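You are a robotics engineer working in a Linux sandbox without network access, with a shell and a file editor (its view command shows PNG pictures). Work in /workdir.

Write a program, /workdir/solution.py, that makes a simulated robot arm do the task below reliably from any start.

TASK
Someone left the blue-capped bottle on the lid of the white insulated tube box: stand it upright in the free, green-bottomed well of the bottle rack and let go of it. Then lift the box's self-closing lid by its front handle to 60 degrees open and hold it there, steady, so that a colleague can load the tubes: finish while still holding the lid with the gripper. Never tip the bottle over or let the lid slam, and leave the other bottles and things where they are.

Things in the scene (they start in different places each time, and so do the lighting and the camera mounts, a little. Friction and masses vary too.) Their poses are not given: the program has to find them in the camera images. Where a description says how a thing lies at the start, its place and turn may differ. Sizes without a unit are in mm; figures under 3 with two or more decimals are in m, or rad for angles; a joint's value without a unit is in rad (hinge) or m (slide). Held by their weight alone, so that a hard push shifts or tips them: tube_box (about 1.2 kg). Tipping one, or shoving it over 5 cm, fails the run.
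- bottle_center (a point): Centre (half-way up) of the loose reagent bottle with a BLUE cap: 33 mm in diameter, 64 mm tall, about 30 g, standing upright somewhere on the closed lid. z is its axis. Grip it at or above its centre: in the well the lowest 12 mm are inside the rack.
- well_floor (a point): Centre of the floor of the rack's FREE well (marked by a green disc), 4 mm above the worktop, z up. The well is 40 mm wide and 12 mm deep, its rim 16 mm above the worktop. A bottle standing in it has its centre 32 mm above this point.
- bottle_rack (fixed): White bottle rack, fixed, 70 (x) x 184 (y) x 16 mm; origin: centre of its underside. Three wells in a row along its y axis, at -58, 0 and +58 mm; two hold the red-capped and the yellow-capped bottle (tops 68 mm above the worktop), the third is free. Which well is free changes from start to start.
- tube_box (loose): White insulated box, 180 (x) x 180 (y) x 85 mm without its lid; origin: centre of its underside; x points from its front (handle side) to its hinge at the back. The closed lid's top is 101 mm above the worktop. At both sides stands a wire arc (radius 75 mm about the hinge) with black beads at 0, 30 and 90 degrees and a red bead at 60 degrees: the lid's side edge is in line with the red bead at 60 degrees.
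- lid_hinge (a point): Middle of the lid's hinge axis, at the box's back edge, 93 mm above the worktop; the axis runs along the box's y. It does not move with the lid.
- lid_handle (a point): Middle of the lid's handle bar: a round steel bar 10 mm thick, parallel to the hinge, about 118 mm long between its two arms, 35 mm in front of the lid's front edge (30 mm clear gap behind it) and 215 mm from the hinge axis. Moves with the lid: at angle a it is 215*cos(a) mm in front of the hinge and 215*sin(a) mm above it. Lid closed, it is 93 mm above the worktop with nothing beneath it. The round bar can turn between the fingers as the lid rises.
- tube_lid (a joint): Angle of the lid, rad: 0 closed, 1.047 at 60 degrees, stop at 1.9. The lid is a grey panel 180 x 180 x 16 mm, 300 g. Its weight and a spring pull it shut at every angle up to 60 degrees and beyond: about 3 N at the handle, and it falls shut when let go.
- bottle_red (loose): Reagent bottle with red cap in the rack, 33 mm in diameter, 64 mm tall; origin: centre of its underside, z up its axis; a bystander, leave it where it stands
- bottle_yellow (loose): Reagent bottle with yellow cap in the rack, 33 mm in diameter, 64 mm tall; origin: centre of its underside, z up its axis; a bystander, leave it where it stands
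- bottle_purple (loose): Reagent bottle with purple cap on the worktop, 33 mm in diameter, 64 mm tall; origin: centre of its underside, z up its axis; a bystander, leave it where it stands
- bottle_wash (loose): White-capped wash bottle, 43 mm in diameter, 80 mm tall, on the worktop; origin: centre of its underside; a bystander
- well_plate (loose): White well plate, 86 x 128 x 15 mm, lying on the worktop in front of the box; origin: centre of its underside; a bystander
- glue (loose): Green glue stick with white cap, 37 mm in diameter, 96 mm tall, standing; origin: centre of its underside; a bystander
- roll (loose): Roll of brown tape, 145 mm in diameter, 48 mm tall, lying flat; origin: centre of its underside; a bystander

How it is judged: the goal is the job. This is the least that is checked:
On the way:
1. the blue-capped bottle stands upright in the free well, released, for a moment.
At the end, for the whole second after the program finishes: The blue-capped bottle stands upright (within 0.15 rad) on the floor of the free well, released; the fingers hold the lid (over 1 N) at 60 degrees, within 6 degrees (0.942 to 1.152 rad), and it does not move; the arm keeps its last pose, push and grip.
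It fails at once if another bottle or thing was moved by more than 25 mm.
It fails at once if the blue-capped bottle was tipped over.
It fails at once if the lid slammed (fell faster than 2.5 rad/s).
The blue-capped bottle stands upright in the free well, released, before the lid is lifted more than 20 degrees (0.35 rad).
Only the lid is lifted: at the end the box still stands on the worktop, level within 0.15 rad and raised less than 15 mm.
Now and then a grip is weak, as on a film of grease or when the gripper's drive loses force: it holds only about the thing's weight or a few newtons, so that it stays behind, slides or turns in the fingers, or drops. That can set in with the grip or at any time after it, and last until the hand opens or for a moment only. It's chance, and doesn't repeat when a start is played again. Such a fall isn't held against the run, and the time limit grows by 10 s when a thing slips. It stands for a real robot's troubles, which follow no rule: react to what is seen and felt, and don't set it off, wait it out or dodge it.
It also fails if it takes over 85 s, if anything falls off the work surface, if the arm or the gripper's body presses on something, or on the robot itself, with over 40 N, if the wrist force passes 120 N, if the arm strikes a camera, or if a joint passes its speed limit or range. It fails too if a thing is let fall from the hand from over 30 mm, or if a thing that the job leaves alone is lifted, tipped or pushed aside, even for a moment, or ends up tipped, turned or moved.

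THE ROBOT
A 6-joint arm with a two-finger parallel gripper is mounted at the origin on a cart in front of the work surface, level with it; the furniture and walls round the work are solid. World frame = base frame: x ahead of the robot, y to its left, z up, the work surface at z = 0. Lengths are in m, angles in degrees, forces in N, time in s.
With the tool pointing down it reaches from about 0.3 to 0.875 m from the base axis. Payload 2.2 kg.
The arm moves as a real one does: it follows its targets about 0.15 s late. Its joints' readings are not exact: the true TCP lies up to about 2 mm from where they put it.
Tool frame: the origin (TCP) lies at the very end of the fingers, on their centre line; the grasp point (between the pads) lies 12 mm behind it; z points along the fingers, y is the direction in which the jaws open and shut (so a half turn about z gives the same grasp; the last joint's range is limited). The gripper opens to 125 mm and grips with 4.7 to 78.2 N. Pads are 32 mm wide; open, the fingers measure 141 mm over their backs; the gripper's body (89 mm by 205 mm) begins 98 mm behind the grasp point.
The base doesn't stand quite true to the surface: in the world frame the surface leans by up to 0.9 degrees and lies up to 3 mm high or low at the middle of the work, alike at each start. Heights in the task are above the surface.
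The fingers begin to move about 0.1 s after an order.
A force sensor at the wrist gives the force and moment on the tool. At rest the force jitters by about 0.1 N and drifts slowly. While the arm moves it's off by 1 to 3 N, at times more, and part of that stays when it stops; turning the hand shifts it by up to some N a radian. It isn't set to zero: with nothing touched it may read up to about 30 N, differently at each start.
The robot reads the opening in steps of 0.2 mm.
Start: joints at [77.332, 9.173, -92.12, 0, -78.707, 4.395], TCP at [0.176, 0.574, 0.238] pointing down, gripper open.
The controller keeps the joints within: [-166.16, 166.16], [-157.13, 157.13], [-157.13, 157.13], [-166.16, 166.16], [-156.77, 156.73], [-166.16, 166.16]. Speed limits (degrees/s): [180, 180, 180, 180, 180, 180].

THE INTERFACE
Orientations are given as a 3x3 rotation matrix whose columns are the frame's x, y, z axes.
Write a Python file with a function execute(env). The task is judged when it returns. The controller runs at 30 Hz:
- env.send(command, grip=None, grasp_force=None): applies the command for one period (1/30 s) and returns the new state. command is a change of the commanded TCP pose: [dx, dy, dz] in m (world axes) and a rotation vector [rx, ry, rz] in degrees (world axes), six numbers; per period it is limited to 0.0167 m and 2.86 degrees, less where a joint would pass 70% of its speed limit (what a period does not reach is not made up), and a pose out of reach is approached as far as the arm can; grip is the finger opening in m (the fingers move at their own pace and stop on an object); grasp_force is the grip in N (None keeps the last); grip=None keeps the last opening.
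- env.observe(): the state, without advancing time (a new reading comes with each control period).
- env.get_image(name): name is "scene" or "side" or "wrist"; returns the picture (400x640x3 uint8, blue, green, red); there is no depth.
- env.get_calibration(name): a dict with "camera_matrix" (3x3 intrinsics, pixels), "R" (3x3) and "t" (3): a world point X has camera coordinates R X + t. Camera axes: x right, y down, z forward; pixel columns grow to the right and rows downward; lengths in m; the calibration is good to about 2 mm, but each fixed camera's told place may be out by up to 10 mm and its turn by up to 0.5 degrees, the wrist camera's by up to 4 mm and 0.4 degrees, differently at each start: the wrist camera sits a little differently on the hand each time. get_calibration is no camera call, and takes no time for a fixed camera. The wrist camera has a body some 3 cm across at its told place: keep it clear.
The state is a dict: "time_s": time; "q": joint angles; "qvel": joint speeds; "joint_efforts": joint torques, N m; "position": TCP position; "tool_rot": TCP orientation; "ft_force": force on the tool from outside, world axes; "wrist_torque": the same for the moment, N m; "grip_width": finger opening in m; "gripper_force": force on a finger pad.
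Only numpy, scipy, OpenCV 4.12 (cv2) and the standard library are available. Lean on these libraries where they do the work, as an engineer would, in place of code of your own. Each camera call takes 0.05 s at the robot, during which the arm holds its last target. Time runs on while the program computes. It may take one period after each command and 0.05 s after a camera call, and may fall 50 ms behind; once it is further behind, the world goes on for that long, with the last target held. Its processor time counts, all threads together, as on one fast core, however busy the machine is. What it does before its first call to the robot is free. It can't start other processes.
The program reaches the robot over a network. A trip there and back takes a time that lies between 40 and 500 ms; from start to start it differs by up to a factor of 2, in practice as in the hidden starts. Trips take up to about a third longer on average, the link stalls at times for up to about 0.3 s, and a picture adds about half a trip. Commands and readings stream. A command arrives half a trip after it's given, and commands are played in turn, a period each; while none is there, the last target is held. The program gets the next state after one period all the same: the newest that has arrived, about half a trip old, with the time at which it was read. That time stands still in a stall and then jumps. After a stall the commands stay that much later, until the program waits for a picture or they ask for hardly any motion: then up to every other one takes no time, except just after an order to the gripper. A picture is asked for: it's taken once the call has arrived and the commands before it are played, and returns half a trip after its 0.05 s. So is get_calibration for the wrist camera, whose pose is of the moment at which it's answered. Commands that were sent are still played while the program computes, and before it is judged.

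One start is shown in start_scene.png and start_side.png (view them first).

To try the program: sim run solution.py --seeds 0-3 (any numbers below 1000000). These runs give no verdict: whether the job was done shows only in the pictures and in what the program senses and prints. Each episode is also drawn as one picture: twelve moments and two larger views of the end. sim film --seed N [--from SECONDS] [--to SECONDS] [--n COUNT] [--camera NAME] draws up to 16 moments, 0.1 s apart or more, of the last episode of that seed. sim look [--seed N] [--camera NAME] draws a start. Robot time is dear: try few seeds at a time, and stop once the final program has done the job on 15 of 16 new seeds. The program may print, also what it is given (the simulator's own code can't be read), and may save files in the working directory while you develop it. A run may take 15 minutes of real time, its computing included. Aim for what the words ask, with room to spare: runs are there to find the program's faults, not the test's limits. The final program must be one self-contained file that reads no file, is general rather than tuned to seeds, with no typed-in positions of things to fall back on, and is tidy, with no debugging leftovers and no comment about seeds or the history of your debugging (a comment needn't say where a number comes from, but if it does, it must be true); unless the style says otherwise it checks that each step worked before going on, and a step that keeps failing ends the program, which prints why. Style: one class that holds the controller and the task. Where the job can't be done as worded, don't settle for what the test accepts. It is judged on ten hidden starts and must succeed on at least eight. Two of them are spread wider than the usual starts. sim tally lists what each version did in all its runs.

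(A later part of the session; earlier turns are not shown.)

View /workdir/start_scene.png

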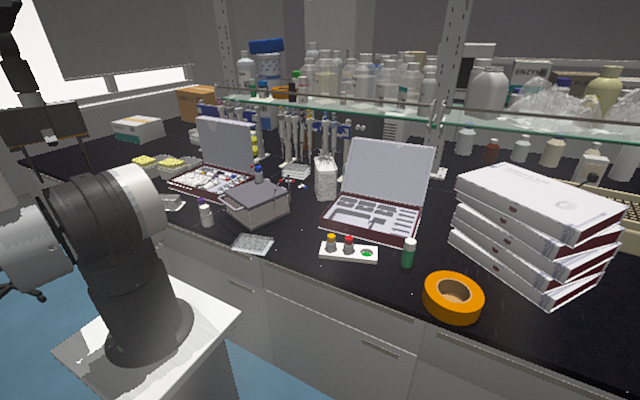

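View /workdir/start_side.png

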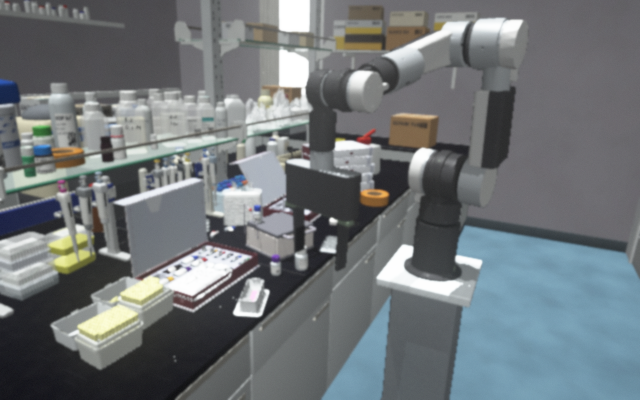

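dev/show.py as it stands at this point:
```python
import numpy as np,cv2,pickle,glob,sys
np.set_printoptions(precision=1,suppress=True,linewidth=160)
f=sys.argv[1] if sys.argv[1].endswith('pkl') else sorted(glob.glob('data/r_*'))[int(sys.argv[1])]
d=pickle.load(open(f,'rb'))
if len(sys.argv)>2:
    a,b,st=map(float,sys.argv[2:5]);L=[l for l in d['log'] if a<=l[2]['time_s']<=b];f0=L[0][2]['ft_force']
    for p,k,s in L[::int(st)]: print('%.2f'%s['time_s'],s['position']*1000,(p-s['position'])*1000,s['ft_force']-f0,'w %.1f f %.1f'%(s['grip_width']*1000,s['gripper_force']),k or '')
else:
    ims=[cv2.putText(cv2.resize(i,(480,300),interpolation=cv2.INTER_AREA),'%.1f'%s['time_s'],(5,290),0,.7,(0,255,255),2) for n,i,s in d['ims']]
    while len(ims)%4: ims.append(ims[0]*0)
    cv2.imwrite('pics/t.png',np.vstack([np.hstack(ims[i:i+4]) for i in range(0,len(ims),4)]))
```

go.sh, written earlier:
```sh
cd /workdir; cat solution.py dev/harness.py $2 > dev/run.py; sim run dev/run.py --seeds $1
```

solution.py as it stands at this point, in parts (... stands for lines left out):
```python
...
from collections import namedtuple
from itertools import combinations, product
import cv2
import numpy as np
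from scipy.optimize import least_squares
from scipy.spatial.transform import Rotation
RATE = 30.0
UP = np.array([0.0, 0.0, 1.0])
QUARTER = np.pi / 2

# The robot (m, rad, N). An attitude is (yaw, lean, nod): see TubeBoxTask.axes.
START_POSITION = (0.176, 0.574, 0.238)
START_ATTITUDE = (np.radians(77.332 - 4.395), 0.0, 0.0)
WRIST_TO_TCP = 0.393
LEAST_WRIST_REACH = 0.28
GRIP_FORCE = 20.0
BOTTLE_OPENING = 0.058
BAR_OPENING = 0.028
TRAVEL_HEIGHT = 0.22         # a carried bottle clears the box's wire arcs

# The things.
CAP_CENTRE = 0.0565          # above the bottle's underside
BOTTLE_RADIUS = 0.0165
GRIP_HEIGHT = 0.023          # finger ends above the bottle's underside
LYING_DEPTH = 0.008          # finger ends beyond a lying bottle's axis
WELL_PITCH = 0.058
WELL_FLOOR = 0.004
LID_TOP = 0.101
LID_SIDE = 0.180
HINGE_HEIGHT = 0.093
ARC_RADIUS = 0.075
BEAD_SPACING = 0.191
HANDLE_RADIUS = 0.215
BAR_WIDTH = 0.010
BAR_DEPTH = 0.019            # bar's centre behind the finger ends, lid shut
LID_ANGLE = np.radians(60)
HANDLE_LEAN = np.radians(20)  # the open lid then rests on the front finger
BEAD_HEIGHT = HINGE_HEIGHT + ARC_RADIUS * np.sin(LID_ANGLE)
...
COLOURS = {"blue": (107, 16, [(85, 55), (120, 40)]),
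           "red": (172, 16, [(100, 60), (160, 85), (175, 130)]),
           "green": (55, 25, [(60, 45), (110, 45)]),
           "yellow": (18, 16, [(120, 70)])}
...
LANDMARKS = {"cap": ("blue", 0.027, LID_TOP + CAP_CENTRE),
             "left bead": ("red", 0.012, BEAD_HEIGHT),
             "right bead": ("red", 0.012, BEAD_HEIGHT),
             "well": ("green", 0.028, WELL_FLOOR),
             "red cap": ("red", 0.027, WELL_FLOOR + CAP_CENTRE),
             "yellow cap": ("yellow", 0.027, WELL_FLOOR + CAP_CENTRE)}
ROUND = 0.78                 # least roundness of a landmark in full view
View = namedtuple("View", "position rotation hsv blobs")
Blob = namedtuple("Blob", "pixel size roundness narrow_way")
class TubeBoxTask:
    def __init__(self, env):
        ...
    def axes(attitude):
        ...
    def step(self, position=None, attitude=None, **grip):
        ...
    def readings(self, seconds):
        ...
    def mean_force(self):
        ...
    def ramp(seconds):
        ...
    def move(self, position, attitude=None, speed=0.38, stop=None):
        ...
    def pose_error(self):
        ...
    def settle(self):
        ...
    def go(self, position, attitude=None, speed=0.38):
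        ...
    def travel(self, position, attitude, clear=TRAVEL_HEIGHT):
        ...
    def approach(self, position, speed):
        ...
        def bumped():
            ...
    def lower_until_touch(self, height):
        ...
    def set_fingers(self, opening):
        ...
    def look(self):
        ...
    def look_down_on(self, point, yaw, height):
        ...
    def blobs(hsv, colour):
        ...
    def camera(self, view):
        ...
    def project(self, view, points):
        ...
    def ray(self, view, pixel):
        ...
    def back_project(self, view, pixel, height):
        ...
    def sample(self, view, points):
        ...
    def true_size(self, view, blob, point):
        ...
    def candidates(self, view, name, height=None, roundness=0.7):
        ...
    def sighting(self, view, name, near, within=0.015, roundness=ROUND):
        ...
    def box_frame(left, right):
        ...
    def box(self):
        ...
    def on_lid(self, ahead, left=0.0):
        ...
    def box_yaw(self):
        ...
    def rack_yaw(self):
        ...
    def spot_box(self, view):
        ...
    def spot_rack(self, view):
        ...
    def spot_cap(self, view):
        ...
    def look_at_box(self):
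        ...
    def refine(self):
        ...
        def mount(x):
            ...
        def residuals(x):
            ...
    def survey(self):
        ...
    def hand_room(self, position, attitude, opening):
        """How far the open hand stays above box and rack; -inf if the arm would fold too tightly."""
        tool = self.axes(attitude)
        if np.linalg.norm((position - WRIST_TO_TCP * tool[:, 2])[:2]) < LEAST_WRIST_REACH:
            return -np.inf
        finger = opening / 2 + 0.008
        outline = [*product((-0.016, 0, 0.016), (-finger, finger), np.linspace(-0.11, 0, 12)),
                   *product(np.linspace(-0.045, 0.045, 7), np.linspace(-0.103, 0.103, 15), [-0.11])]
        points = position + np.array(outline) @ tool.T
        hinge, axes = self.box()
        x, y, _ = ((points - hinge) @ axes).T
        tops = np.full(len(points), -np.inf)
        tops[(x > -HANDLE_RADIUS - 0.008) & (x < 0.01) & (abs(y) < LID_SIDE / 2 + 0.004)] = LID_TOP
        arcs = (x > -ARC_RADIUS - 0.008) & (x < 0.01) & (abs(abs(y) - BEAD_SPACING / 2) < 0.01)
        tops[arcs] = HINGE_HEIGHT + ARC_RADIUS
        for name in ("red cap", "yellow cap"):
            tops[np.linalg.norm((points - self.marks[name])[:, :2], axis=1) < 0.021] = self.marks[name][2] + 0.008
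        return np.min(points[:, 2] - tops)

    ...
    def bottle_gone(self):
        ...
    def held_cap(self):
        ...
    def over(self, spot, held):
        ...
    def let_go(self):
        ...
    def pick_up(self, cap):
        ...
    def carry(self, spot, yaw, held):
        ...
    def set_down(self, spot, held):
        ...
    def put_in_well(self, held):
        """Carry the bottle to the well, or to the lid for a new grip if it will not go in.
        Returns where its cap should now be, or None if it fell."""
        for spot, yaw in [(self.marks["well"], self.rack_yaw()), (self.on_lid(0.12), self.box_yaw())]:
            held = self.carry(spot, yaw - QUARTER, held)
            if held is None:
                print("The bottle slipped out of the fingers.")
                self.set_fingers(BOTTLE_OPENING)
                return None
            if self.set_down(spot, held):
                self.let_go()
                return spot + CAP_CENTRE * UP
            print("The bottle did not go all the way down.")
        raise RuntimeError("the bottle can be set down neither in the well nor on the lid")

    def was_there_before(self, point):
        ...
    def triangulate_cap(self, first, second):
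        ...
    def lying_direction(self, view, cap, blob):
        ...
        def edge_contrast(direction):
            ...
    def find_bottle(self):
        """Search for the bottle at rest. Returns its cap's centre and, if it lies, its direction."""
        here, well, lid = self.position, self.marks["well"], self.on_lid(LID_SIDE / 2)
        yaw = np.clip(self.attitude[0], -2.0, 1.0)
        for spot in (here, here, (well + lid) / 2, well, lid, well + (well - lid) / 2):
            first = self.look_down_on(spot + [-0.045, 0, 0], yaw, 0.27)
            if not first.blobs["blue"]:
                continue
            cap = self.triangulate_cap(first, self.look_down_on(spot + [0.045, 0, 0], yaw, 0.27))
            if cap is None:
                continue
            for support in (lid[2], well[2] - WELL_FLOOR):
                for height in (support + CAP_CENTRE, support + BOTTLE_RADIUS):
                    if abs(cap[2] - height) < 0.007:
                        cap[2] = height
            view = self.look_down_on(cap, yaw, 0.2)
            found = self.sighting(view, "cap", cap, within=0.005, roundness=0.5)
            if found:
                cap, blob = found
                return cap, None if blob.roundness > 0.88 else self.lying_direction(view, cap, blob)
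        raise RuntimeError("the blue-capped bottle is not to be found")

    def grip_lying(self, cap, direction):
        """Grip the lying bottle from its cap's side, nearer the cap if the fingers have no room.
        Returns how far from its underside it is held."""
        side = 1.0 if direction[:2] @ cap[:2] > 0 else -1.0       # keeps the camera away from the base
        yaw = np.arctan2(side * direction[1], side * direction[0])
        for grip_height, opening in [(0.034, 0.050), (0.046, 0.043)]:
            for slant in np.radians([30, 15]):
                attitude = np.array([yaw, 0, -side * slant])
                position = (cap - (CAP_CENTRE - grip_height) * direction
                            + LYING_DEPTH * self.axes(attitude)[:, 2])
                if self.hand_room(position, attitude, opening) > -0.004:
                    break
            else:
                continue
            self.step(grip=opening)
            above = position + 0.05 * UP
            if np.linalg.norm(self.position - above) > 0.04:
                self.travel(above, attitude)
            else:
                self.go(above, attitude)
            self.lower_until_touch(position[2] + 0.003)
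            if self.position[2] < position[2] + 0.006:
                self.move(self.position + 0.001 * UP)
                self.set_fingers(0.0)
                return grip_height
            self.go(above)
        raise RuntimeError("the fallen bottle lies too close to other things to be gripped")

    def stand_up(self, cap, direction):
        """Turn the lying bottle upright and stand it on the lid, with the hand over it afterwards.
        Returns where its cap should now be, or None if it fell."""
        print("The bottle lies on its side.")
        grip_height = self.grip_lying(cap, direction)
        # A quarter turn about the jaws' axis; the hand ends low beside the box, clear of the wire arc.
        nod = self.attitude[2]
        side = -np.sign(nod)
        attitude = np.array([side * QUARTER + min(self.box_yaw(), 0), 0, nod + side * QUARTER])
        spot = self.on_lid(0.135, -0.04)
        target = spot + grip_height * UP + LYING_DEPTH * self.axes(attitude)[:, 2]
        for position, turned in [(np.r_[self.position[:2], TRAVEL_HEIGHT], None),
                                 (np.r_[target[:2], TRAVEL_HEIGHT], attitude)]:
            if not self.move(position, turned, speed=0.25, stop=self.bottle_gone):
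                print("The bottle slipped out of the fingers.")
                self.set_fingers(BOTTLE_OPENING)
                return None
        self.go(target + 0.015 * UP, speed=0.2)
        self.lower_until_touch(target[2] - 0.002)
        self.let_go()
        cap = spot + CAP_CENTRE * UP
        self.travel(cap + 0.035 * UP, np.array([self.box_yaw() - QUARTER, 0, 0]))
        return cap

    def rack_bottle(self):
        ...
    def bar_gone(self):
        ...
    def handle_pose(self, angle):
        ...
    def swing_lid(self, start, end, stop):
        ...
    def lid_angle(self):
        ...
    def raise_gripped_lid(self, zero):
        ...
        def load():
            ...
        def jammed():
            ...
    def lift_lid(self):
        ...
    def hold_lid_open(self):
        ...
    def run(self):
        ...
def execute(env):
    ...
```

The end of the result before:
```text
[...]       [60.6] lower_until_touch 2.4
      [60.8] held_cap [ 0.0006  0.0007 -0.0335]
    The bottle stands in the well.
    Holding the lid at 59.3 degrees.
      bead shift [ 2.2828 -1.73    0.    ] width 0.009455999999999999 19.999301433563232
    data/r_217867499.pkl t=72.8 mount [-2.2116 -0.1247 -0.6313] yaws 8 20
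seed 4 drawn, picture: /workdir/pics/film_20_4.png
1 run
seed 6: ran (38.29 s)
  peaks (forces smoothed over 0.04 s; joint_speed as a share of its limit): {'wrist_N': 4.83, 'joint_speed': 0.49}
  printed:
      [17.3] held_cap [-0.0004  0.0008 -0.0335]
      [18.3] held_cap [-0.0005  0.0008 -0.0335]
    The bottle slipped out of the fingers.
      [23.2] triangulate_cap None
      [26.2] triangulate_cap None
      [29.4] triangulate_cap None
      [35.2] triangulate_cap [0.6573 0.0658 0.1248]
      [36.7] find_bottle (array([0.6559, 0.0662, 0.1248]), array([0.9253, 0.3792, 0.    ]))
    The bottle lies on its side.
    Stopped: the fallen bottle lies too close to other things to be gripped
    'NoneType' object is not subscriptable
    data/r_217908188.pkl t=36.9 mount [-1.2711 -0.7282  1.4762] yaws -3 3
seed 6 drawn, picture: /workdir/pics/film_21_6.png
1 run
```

```bash
cd /workdir; python3 dev/show.py data/r_217908188.pkl; sim film --seed 6 --from 18.3 --to 30 --n 12 --camera wrist; sim film --seed 4 --from 36 --to 50 --n 12 --camera scene
```

View /workdir/pics/t.png

View /workdir/pics/part_4_4.png

```text
picture: /workdir/pics/part_3_6.png
picture: /workdir/pics/part_4_4.png
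```

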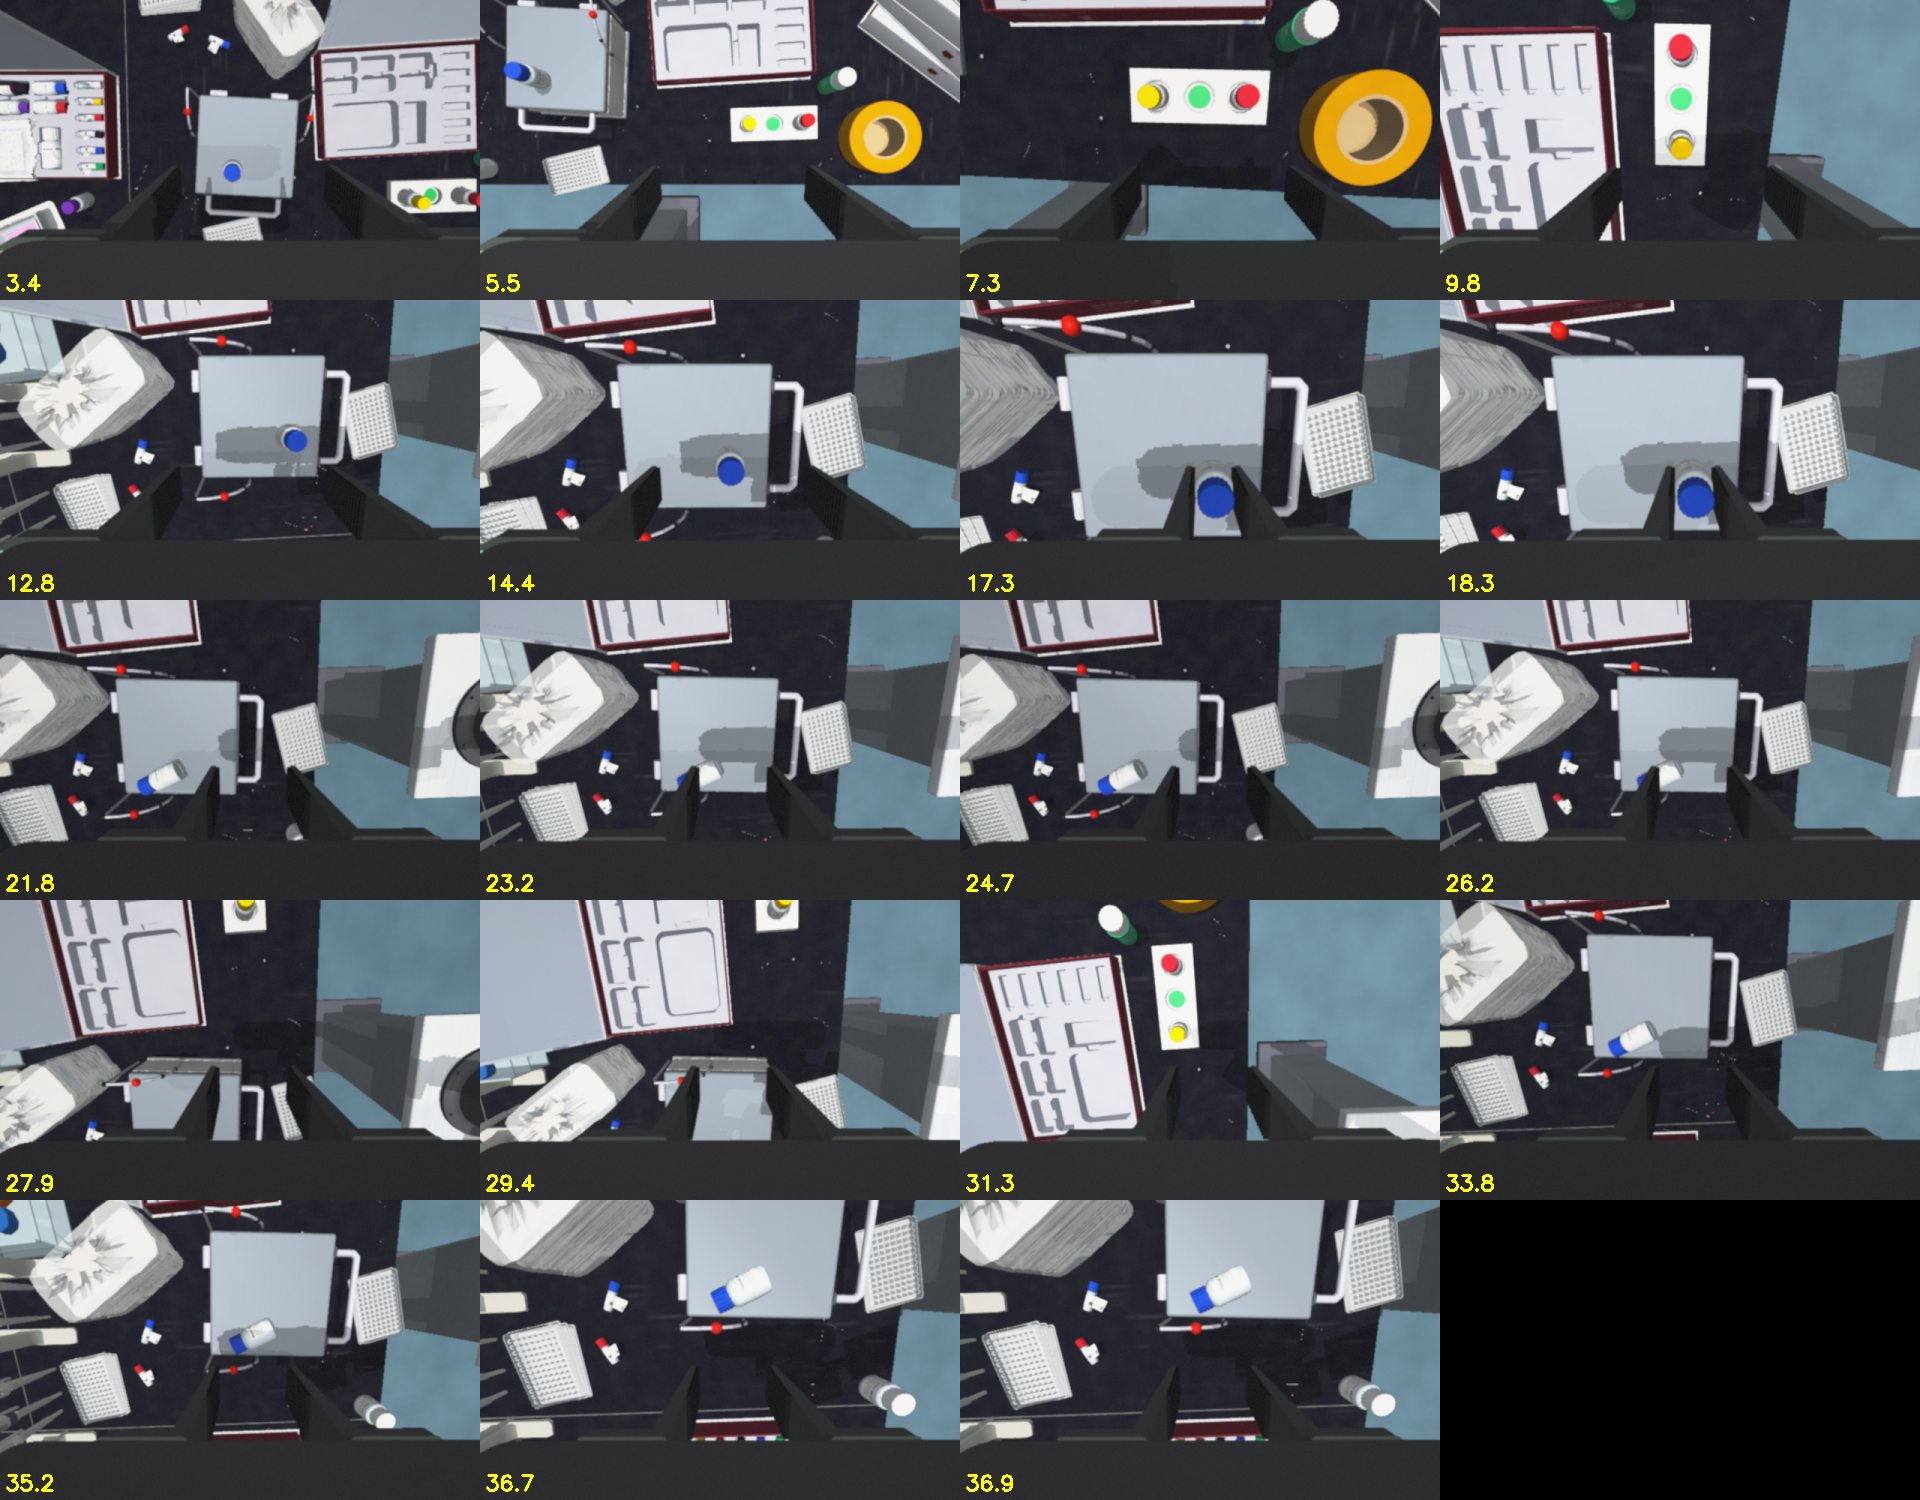

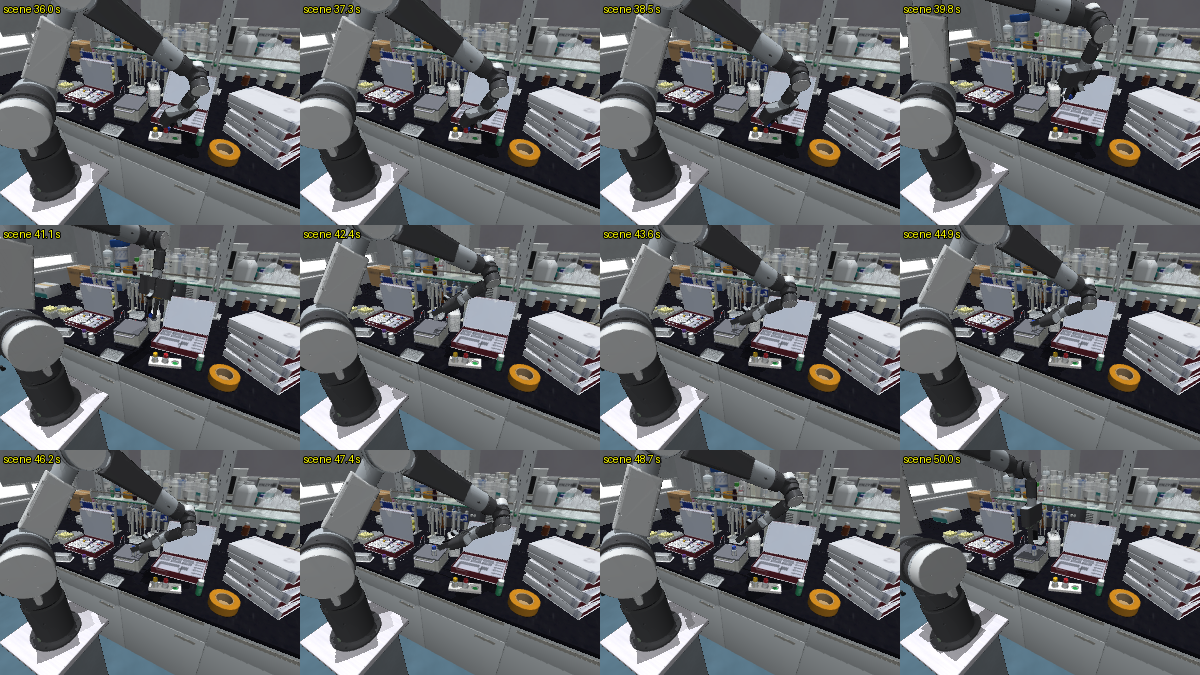

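```bash
cd /workdir; python3 - <<'E'
s=open('solution.py').read()
def rep(a,b):
    global s
    assert a in s,a
    s=s.replace(a,b)
rep('''        here, well, lid = self.position, self.marks["well"], self.on_lid(LID_SIDE / 2)
        yaw = np.clip(self.attitude[0], -2.0, 1.0)
        for spot in (here, here, (well + lid) / 2, well, lid, well + (well - lid) / 2):
''','''        here, well, lid = self.state["position"], self.marks["well"], self.on_lid(LID_SIDE / 2)
        spots = [lid + share * (well - lid) for share in (-0.3, 0, 0.5, 1, 1.4)]
        spots.sort(key=lambda spot: np.linalg.norm((spot - here)[:2]))
        yaw = np.clip(self.attitude[0], -2.0, 1.0)
        self.move(np.r_[self.position[:2], max(self.position[2], TRAVEL_HEIGHT)])
        self.step(grip=FULL_OPENING)
        for spot in [here] + spots:
''')
rep("BOTTLE_OPENING = ","FULL_OPENING = 0.125\nBOTTLE_OPENING = ")
rep("[(0.034, 0.050), (0.046, 0.043)]","[(0.034, 0.050), (0.046, 0.043), (0.022, 0.043)]")
rep("nearer the cap if the fingers have no room","nearer an end if the fingers have no room")
rep("abs(abs(y) - BEAD_SPACING / 2) < 0.01)","abs(abs(y) - BEAD_SPACING / 2) < 0.004)")
rep("outline = [*product((-0.016, 0, 0.016),","outline = [*product(np.linspace(-0.016, 0.016, 5),")
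s=s.replace('''                print("The bottle slipped out of the fingers.")
                self.set_fingers(BOTTLE_OPENING)
''','''                print("The bottle slipped out of the fingers.")
''')
open('solution.py','w').write(s)
E
sh dev/go.sh 6 dev/hookB.py; sed 's/>.175/>9/' dev/hookB.py > dev/hookC.py; sh dev/go.sh 12 dev/hookC.py
```

```text
seed 6: ran (101.65 s, 0.08 s of it while the program computed)
  peaks (forces smoothed over 0.04 s; joint_speed as a share of its limit): {'wrist_N': 9.9, 'joint_speed': 0.7}
  printed:
      [17.3] held_cap [ 0.0001 -0.0002 -0.0335]
      [18.3] held_cap [-0.     -0.001  -0.0219]
      [20.7] lower_until_touch -3.5
    The grip on the bottle did not hold.
      [24.9] held_cap [-0.0001 -0.0003 -0.0335]
      [25.9] held_cap [-0.0003 -0.001  -0.0216]
      [28.2] lower_until_touch -3.9
    The grip on the bottle did not hold.
      [32.2] held_cap [-0.0003  0.0005 -0.0335]
      [33.3] held_cap [-0.0004  0.0006 -0.0335]
    The bottle slipped out of the fingers.
      [37.8] triangulate_cap [0.6497 0.0664 0.1284]
      [39.3] find_bottle (array([0.6488, 0.0679, 0.1284]), array([0.9235, 0.3836, 0.    ]))
    The bottle lies on its side.
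      [48.0] lower_until_touch -3.5
      [56.8] lower_until_touch -2.5
      [68.1] held_cap [-0.0003  0.0007 -0.0335]
      [69.1] held_cap [-0.0003  0.0007 -0.0335]
      [73.3] held_cap [-0.0003  0.0007 -0.0335]
      [76.7] lower_until_touch 1.6
      [76.9] held_cap [-0.0002  0.0007 -0.0335]
    The bottle stands in the well.
    The handle is not between the fingers.
    Holding the lid at 59.3 degrees.
      bead shift [ 1.9661 -1.688   0.    ] width 0.009455999999999999 19.99974399805069
    data/r_218064448.pkl t=100.2 mount [-1.2711 -0.7282  1.4762] yaws -3 3
seed 6 drawn, picture: /workdir/pics/film_22_6.png
1 run
seed 12: ran (48.05 s)
  peaks (forces smoothed over 0.04 s; joint_speed as a share of its limit): {'wrist_N': 10.05, 'joint_speed': 0.49}
  printed:
      [16.0] held_cap [-0.0001  0.0001 -0.0335]
      [17.0] held_cap [-0.0001  0.0001 -0.0335]
      [20.8] held_cap [ 0.      0.0001 -0.0335]
      [24.3] lower_until_touch 1.0
      [24.5] held_cap [ 0.0001  0.0001 -0.0335]
    The bottle stands in the well.
    The handle is not between the fingers.
    Holding the lid at 59.2 degrees.
      bead shift [ 2.8673 -0.8986  0.    ] width 0.009455999999999999 19.999356865882874
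    data/r_218114419.pkl t=46.7 mount [-2.3746 -0.1912  1.762 ] yaws 1 -10
seed 12 drawn, picture: /workdir/pics/film_23_12.png
1 run
```

```bash
cd /workdir; python3 dev/show.py data/r_218064448.pkl 16.5 26.5 6; python3 dev/show.py data/r_218064448.pkl 56 68 10; python3 - <<'E'
import pickle,numpy as np
np.set_printoptions(precision=0,suppress=True)
d=pickle.load(open('data/r_218064448.pkl','rb'))
for p,k,s in d['log'][::15]:
    if 39<s['time_s']<68: print('%.1f'%s['time_s'],s['q'],abs(s['qvel']).max().round())
E
```

```text
16.50 [567.3  23.7 124.9] [-0.3  0.4 -1. ] [0. 0. 0.] w 57.9 f 0.0 
16.70 [567.1  23.7 124.6] [-0.1  0.5 -0.6] [ 0.2 -0.1 -0.1] w 42.9 f 0.0 
16.90 [567.   23.7 124.5] [-0.1  0.5 -0.6] [ 0.1 -0.2  0.3] w 31.3 f 20.0 
17.48 [567.   23.7 124.5] [-0.1  0.5  7.2] [ 0.2 -0.   0.2] w 31.5 f 3.2 
17.68 [565.   23.5 125.9] [ 2.   0.7 10.1] [-1.4 -0.1 -2.1] w 31.3 f 3.2 
17.88 [567.5  23.7 135.6] [-0.5  0.4  0.4] [0.9 0.2 1.2] w 30.5 f 3.2 
18.33 [567.   23.6 136.4] [ 0.   0.5 -0.4] [-0.  -0.3  0.3] w 30.3 f 3.2 
18.53 [567.   23.7 136.4] [ 0.   0.5 -0.6] [0.1 0.1 0.4] w 30.3 f 3.2 
18.73 [567.   23.7 136.4] [-0.   0.4 -2.8] [ 0.2 -0.1  0.5] w 30.3 f 3.2 
18.93 [567.   23.7 136.4] [-0.1  0.4 -4.6] [-0.6 -0.3  0.7] w 30.3 f 3.2 
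19.13 [567.8  23.8 134.2] [-0.8  0.3 -3.6] [-0.5 -0.   0.9] w 30.9 f 3.2 
19.33 [567.2  23.8 131.8] [-0.2  0.4 -2.4] [0.1 0.1 0.3] w 31.1 f 3.2 
19.53 [567.1  23.8 130.5] [-0.1  0.4 -2.2] [-0.  -0.1  0.4] w 31.3 f 3.2 
19.73 [567.   23.8 129.2] [-0.1  0.4 -2.2] [ 0.3 -0.1  0.6] w 31.3 f 3.2 
19.93 [567.   23.8 128. ] [-0.   0.4 -2.2] [ 0.  -0.   0.5] w 31.3 f 3.2 
20.13 [567.   23.7 126.8] [-0.1  0.4 -2.2] [0.3 0.2 0.6] w 31.3 f 3.2 
20.33 [567.   23.7 125.6] [-0.   0.4 -1.4] [0.  0.1 0.5] w 31.5 f 3.2 
20.53 [567.1  23.7 125.3] [-0.1  0.4 -2.3] [-0.1  0.1  0.8] w 31.5 f 3.2 
20.73 [567.   23.7 124.5] [-0.1  0.4 -2.7] [0.1 0.1 0.8] w 31.5 f 3.2 
20.93 [567.   23.8 123.4] [-0.   0.4 -1.5] [ 0.2 -0.   0.6] w 31.5 f 3.2 
21.13 [566.8  23.7 122.3] [ 0.2  0.4 -0.4] [ 0.  -0.1 -0.1] w 39.2 f 0.0 
21.33 [566.9  23.7 122.2] [0.1 0.4 2. ] [0.1 0.1 0.1] w 57.7 f 0.0 
21.53 [566.9  23.7 122.2] [ 0.1  0.4 28.8] [ 0.2 -0.1  0.2] w 57.9 f 0.0 
21.73 [564.2  23.4 125. ] [ 2.8  0.7 58. ] [-1.3  0.1 -1.5] w 57.9 f 0.0 
21.93 [567.2  23.8 155.7] [-0.3  0.4 36.1] [0.  2.1 0.9] w 57.9 f 0.0 
22.13 [568.4  23.9 185.6] [-1.4  0.2  6.2] [-0.1 -0.3  1. ] w 57.9 f 0.0 
22.33 [566.7  23.7 191.2] [0.3 0.4 0.6] [-0.8  0.2 -0.3] w 57.9 f 0.0 
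22.79 [566.9  23.8 191.9] [ 0.1  0.4 -0.1] [-0.   0.1 -0.2] w 57.9 f 0.0 
22.99 [567.   23.8 192.2] [-0.2  0.3 -9.6] [ 0.2  0.2 -0. ] w 57.9 f 0.0 
23.19 [568.9  24.  190.3] [ -2.5  -0.1 -28.5] [ 0.7 -0.7  1. ] w 57.9 f 0.0 
23.39 [566.6  23.8 170.4] [ -0.6  -0.1 -31.1] [-0.7  0.5 -0. ] w 57.9 f 0.0 
23.59 [566.   23.7 148. ] [ -0.2  -0.1 -22.9] [ 0.3 -0.   0.7] w 57.9 f 0.0 
23.79 [565.4  23.6 129.9] [ 0.4 -0.  -6. ] [ 0.1  0.5 -0.3] w 57.9 f 0.0 
23.98 [565.8  23.6 125.1] [-0.  -0.1 -1.1] [ 0.5  0.  -0.3] w 57.9 f 0.0 
24.19 [566.2  23.7 125. ] [-0.4 -0.1 -1.1] [ 0.2 -0.1  0.2] w 57.9 f 0.0 
24.39 [565.9  23.6 124.7] [-0.1 -0.1 -0.7] [ 0.3 -0.   0.1] w 55.9 f 0.0 
24.59 [565.8  23.3 124.5] [-0.   0.3 -0.5] [ 0.3 -0.2  0.1] w 31.1 f 19.9 
25.05 [565.9  23.1 124.5] [-0.1  0.4  3.7] [0.2 0.1 0.1] w 31.3 f 5.2 
25.25 [565.7  23.1 124.6] [ 0.1  0.5 11.3] [ 1.1 -0.1 -0.6] w 31.3 f 5.2 
25.45 [565.5  23.  133.3] [0.3 0.5 2.7] [0.3 0.5 1. ] w 30.9 f 5.2 
25.65 [565.9  23.1 136.2] [-0.1  0.5 -0.3] [ 0.2 -0.   0.6] w 30.1 f 5.2 
26.11 [565.8  23.1 136.4] [-0.   0.5 -0.5] [ 0.1 -0.2  0.4] w 30.1 f 5.2 
26.31 [565.8  23.1 136.4] [-0.   0.5 -2.3] [ 0.3 -0.   0.4] w 30.1 f 5.2 
56.01 [558.9 -28.8 118.9] [ 0.3 -0.2 -1.5] [0. 0. 0.] w 30.9 f 19.9 
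56.34 [558.9 -28.8 117. ] [ 0.3 -0.2 -1.2] [ 0.1 -0.6  0.1] w 30.9 f 19.9 
56.67 [558.9 -28.7 116.6] [ 0.3 -0.3 -1.4] [-0.1 -1.1  3.6] w 30.9 f 19.9 
57.01 [558.9 -28.6 116.3] [ 0.3 -0.4  0.7] [ 0.  -1.8  5.6] w 30.9 f 19.9 
57.34 [559.7 -29.3 115.2] [-0.8 -4.7  3.1] [ 0.2 -0.3 -0.2] w 57.9 f 0.0 
57.67 [558.  -33.7 119.4] [ -1.9 -50.   12.2] [-0.1  1.4  0.2] w 57.9 f 0.0 
58.01 [556.  -86.  131.8] [ -0.6 -10.5   3.3] [-0.  -2.5 -0.2] w 57.9 f 0.0 
58.34 [554.9 -95.7 134.8] [ 0.5 -0.8  0.9] [ 0.2 -0.3  0.1] w 57.9 f 0.0 
58.67 [554.4 -95.8 138.6] [ 1.  -0.7 37.5] [ 0.2 -1.4 -1.1] w 57.9 f 0.0 
59.01 [555.7 -96.3 183.2] [-0.3 -0.2 16.4] [-0.3 -0.7  1.3] w 57.9 f 0.0 
59.33 [554.6 -95.8 203.7] [ 0.8 -0.7 16.3] [-0.9 -0.5 -0.5] w 57.9 f 0.0 
59.67 [554.6 -95.4 219.2] [0.9 0.9 0.8] [ 0.7 -0.9 -0.9] w 57.9 f 0.0 
60.01 [555.  -93.3 219.9] [0.7 3.  0.1] [1.3 0.2 0.4] w 57.9 f 0.0 
60.34 [555.3 -89.  221.1] [ 0.7  4.7 -1.1] [ 2.4 -0.9  0. ] w 57.9 f 0.0 
60.67 [555.2 -83.4 221.6] [ 1.3  6.4 -1.6] [ 1.8 -1.1 -1.3] w 57.9 f 0.0 
61.01 [553.2 -74.1 220.2] [ 3.8  5.  -0.2] [ 3.4 -1.5 -0.4] w 57.9 f 0.0 
61.34 [549.7 -68.9 215.8] [7.7 8.  4.2] [ 2.8 -2.9 -1.4] w 57.9 f 0.0 
61.67 [547.6 -65.4 212.6] [10.2 12.2  7.4] [ 3.8 -4.1 -2.2] w 57.9 f 0.0 
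62.01 [548.4 -58.5 212.8] [ 9.8 12.1  7.2] [ 3.  -5.1 -2.1] w 57.9 f 0.0 
62.34 [549.5 -53.2 213.7] [ 9.  12.2  6.3] [ 2.3 -6.3 -3. ] w 57.9 f 0.0 
62.67 [549.9 -46.9 213.9] [8.8 9.3 6.1] [ 2.2 -6.7 -4.1] w 57.9 f 0.0 
63.01 [550.1 -43.9 214. ] [8.7 7.1 4. ] [ 0.4 -6.7 -4.3] w 57.9 f 0.0 
63.34 [555.1 -43.1 208.9] [  3.7   6.4 -16.4] [ 0.7 -6.5 -3.3] w 57.9 f 0.0 
63.67 [553.7 -43.6 186.8] [5.1 6.9 5.7] [ 0.7 -7.5 -4.2] w 57.9 f 0.0 
64.01 [554.3 -43.6 186.8] [4.4 6.9 5.7] [ 0.6 -7.3 -4.6] w 57.9 f 0.0 
64.33 [554.2 -43.9 186.7] [4.6 7.1 5.8] [ 0.5 -7.2 -4.4] w 57.9 f 0.0 
64.67 [552.6 -43.8 185.5] [4.6 4.6 5. ] [-1.3 -6.6 -5.7] w 57.9 f 0.0 
65.01 [558.8 -39.3 189.2] [-0.1  2.6  3.4] [ 0.8 -6.7 -6.3] w 57.9 f 0.0 
65.34 [558.5 -36.9 191.4] [0.2 0.2 1.2] [-0.6 -6.9 -4.8] w 57.9 f 0.0 
65.93 [558.8 -36.5 192.5] [-0.  -0.2 -0. ] [-1.1 -7.1 -5. ] w 57.9 f 0.0 {'grip': 0.058, 'grasp_force': 20.0}
66.27 [558.8 -36.7 192.5] [  0.5   2.3 -18.9] [-1.3 -7.  -4.8] w 57.9 f 0.0 
66.60 [559.5 -34.3 167.1] [  0.8   4.5 -30.8] [-1.6 -7.6 -4. ] w 57.9 f 0.0 
66.93 [559.9 -29.1 131.7] [ 0.7  0.9 -7.7] [-0.9 -7.  -5.4] w 57.9 f 0.0 
67.27 [561.1 -28.1 124.6] [-0.5 -0.1 -0.6] [-1.1 -7.1 -4.8] w 57.9 f 0.0 
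67.60 [560.7 -28.1 124.1] [-0.1 -0.1 -0. ] [-0.9 -7.  -4.9] w 50.4 f 0.0 
39.6 [ 16.  18. -86.  -0. -76. 108.] 3.0
40.1 [ 16.  17. -84.   0. -78. 105.] 29.0
40.6 [ 13.  17. -84.   4. -79.  76.] 77.0
41.1 [ 10.  20. -80.   5. -85.  41.] 69.0
41.6 [ 10.  25. -75.   1. -92.   6.] 56.0
42.1 [ 11.  26. -75.  -3. -93. -11.] 8.0
42.6 [ 11.  28. -78.  -3. -89. -11.] 4.0
43.1 [ 11.  28. -78.  -3. -89. -11.] 0.0
43.6 [ 11.  28. -78.  -3. -89. -11.] 1.0
44.1 [ 11.  28. -78.  -3. -88. -11.] 1.0
44.6 [ 11.  28. -79.  -3. -88. -11.] 1.0
45.1 [ 11.  29. -79.  -3. -87. -11.] 1.0
45.6 [ 11.  29. -79.  -3. -86. -11.] 1.0
46.1 [ 11.  29. -80.  -3. -86. -11.] 1.0
46.6 [ 11.  30. -80.  -3. -85. -11.] 1.0
47.1 [ 11.  30. -80.  -3. -85. -11.] 1.0
47.6 [ 11.  30. -80.  -3. -84. -11.] 1.0
48.1 [ 11.  30. -81.  -3. -84. -11.] 1.0
48.6 [ 11.  30. -81.  -3. -84. -11.] 0.0
49.1 [ 11.  30. -80.  -3. -85. -11.] 13.0
49.6 [ 11.  26. -75.  -3. -93. -11.] 6.0
50.1 [ 10.  16. -87.  -2. -82. -20.] 46.0
50.6 [  -6.   -3. -107.   20.  -65.  -62.] 122.0
51.1 [ -30.   12. -103.   50.  -83. -115.] 65.0
51.6 [ -35.   34.  -88.   57. -104. -130.] 22.0
52.1 [ -36.   40.  -85.   57. -105. -134.] 18.0
52.6 [ -36.   44.  -85.   57. -103. -137.] 0.0
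53.1 [ -36.   44.  -85.   57. -103. -137.] 0.0
53.6 [ -36.   45.  -84.   57. -103. -138.] 3.0
54.1 [ -36.   45.  -84.   57. -104. -138.] 0.0
54.6 [ -36.   46.  -84.   57. -104. -138.] 2.0
55.1 [ -36.   46.  -84.   57. -103. -139.] 2.0
55.6 [ -36.   47.  -84.   57. -103. -139.] 1.0
56.1 [ -36.   47.  -84.   57. -103. -139.] 1.0
56.6 [ -36.   47.  -84.   57. -103. -139.] 1.0
57.1 [ -36.   47.  -83.   57. -103. -139.] 1.0
57.6 [ -36.   47.  -83.   57. -103. -139.] 6.0
58.1 [ -40.   49.  -77.   54. -108. -138.] 5.0
58.6 [ -40.   50.  -77.   54. -108. -137.] 3.0
59.1 [ -40.   44.  -78.   55. -111. -134.] 4.0
59.6 [ -40.   42.  -79.   56. -112. -132.] 7.0
60.1 [ -43.   32.  -90.   58. -102. -130.] 39.0
60.6 [ -44.    6. -114.   61.  -79. -119.] 65.0
61.1 [ -27.  -25. -133.   47.  -47.  -72.] 124.0
61.6 [  -6.  -30. -137.    9.  -37.   -9.] 126.0
62.1 [   6.  -21. -129.  -13.  -48.   46.] 76.0
62.6 [   7.  -13. -120.  -12.  -57.   72.] 36.0
63.1 [   6.  -11. -117.   -9.  -60.   84.] 8.0
63.6 [   6.   -9. -119.   -9.  -57.   85.] 3.0
64.1 [   6.   -9. -119.  -10.  -56.   85.] 0.0
64.6 [   6.   -9. -119.  -10.  -56.   85.] 3.0
65.1 [   1.    5. -103.   -1.  -72.   93.] 15.0
65.6 [   1.    5. -102.   -0.  -73.   94.] 0.0
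66.4 [   1.    5. -102.   -0.  -73.   94.] 7.0
66.9 [   2.    8. -105.    0.  -68.   95.] 10.0
67.4 [   2.    9. -105.    0.  -66.   95.] 0.0
```

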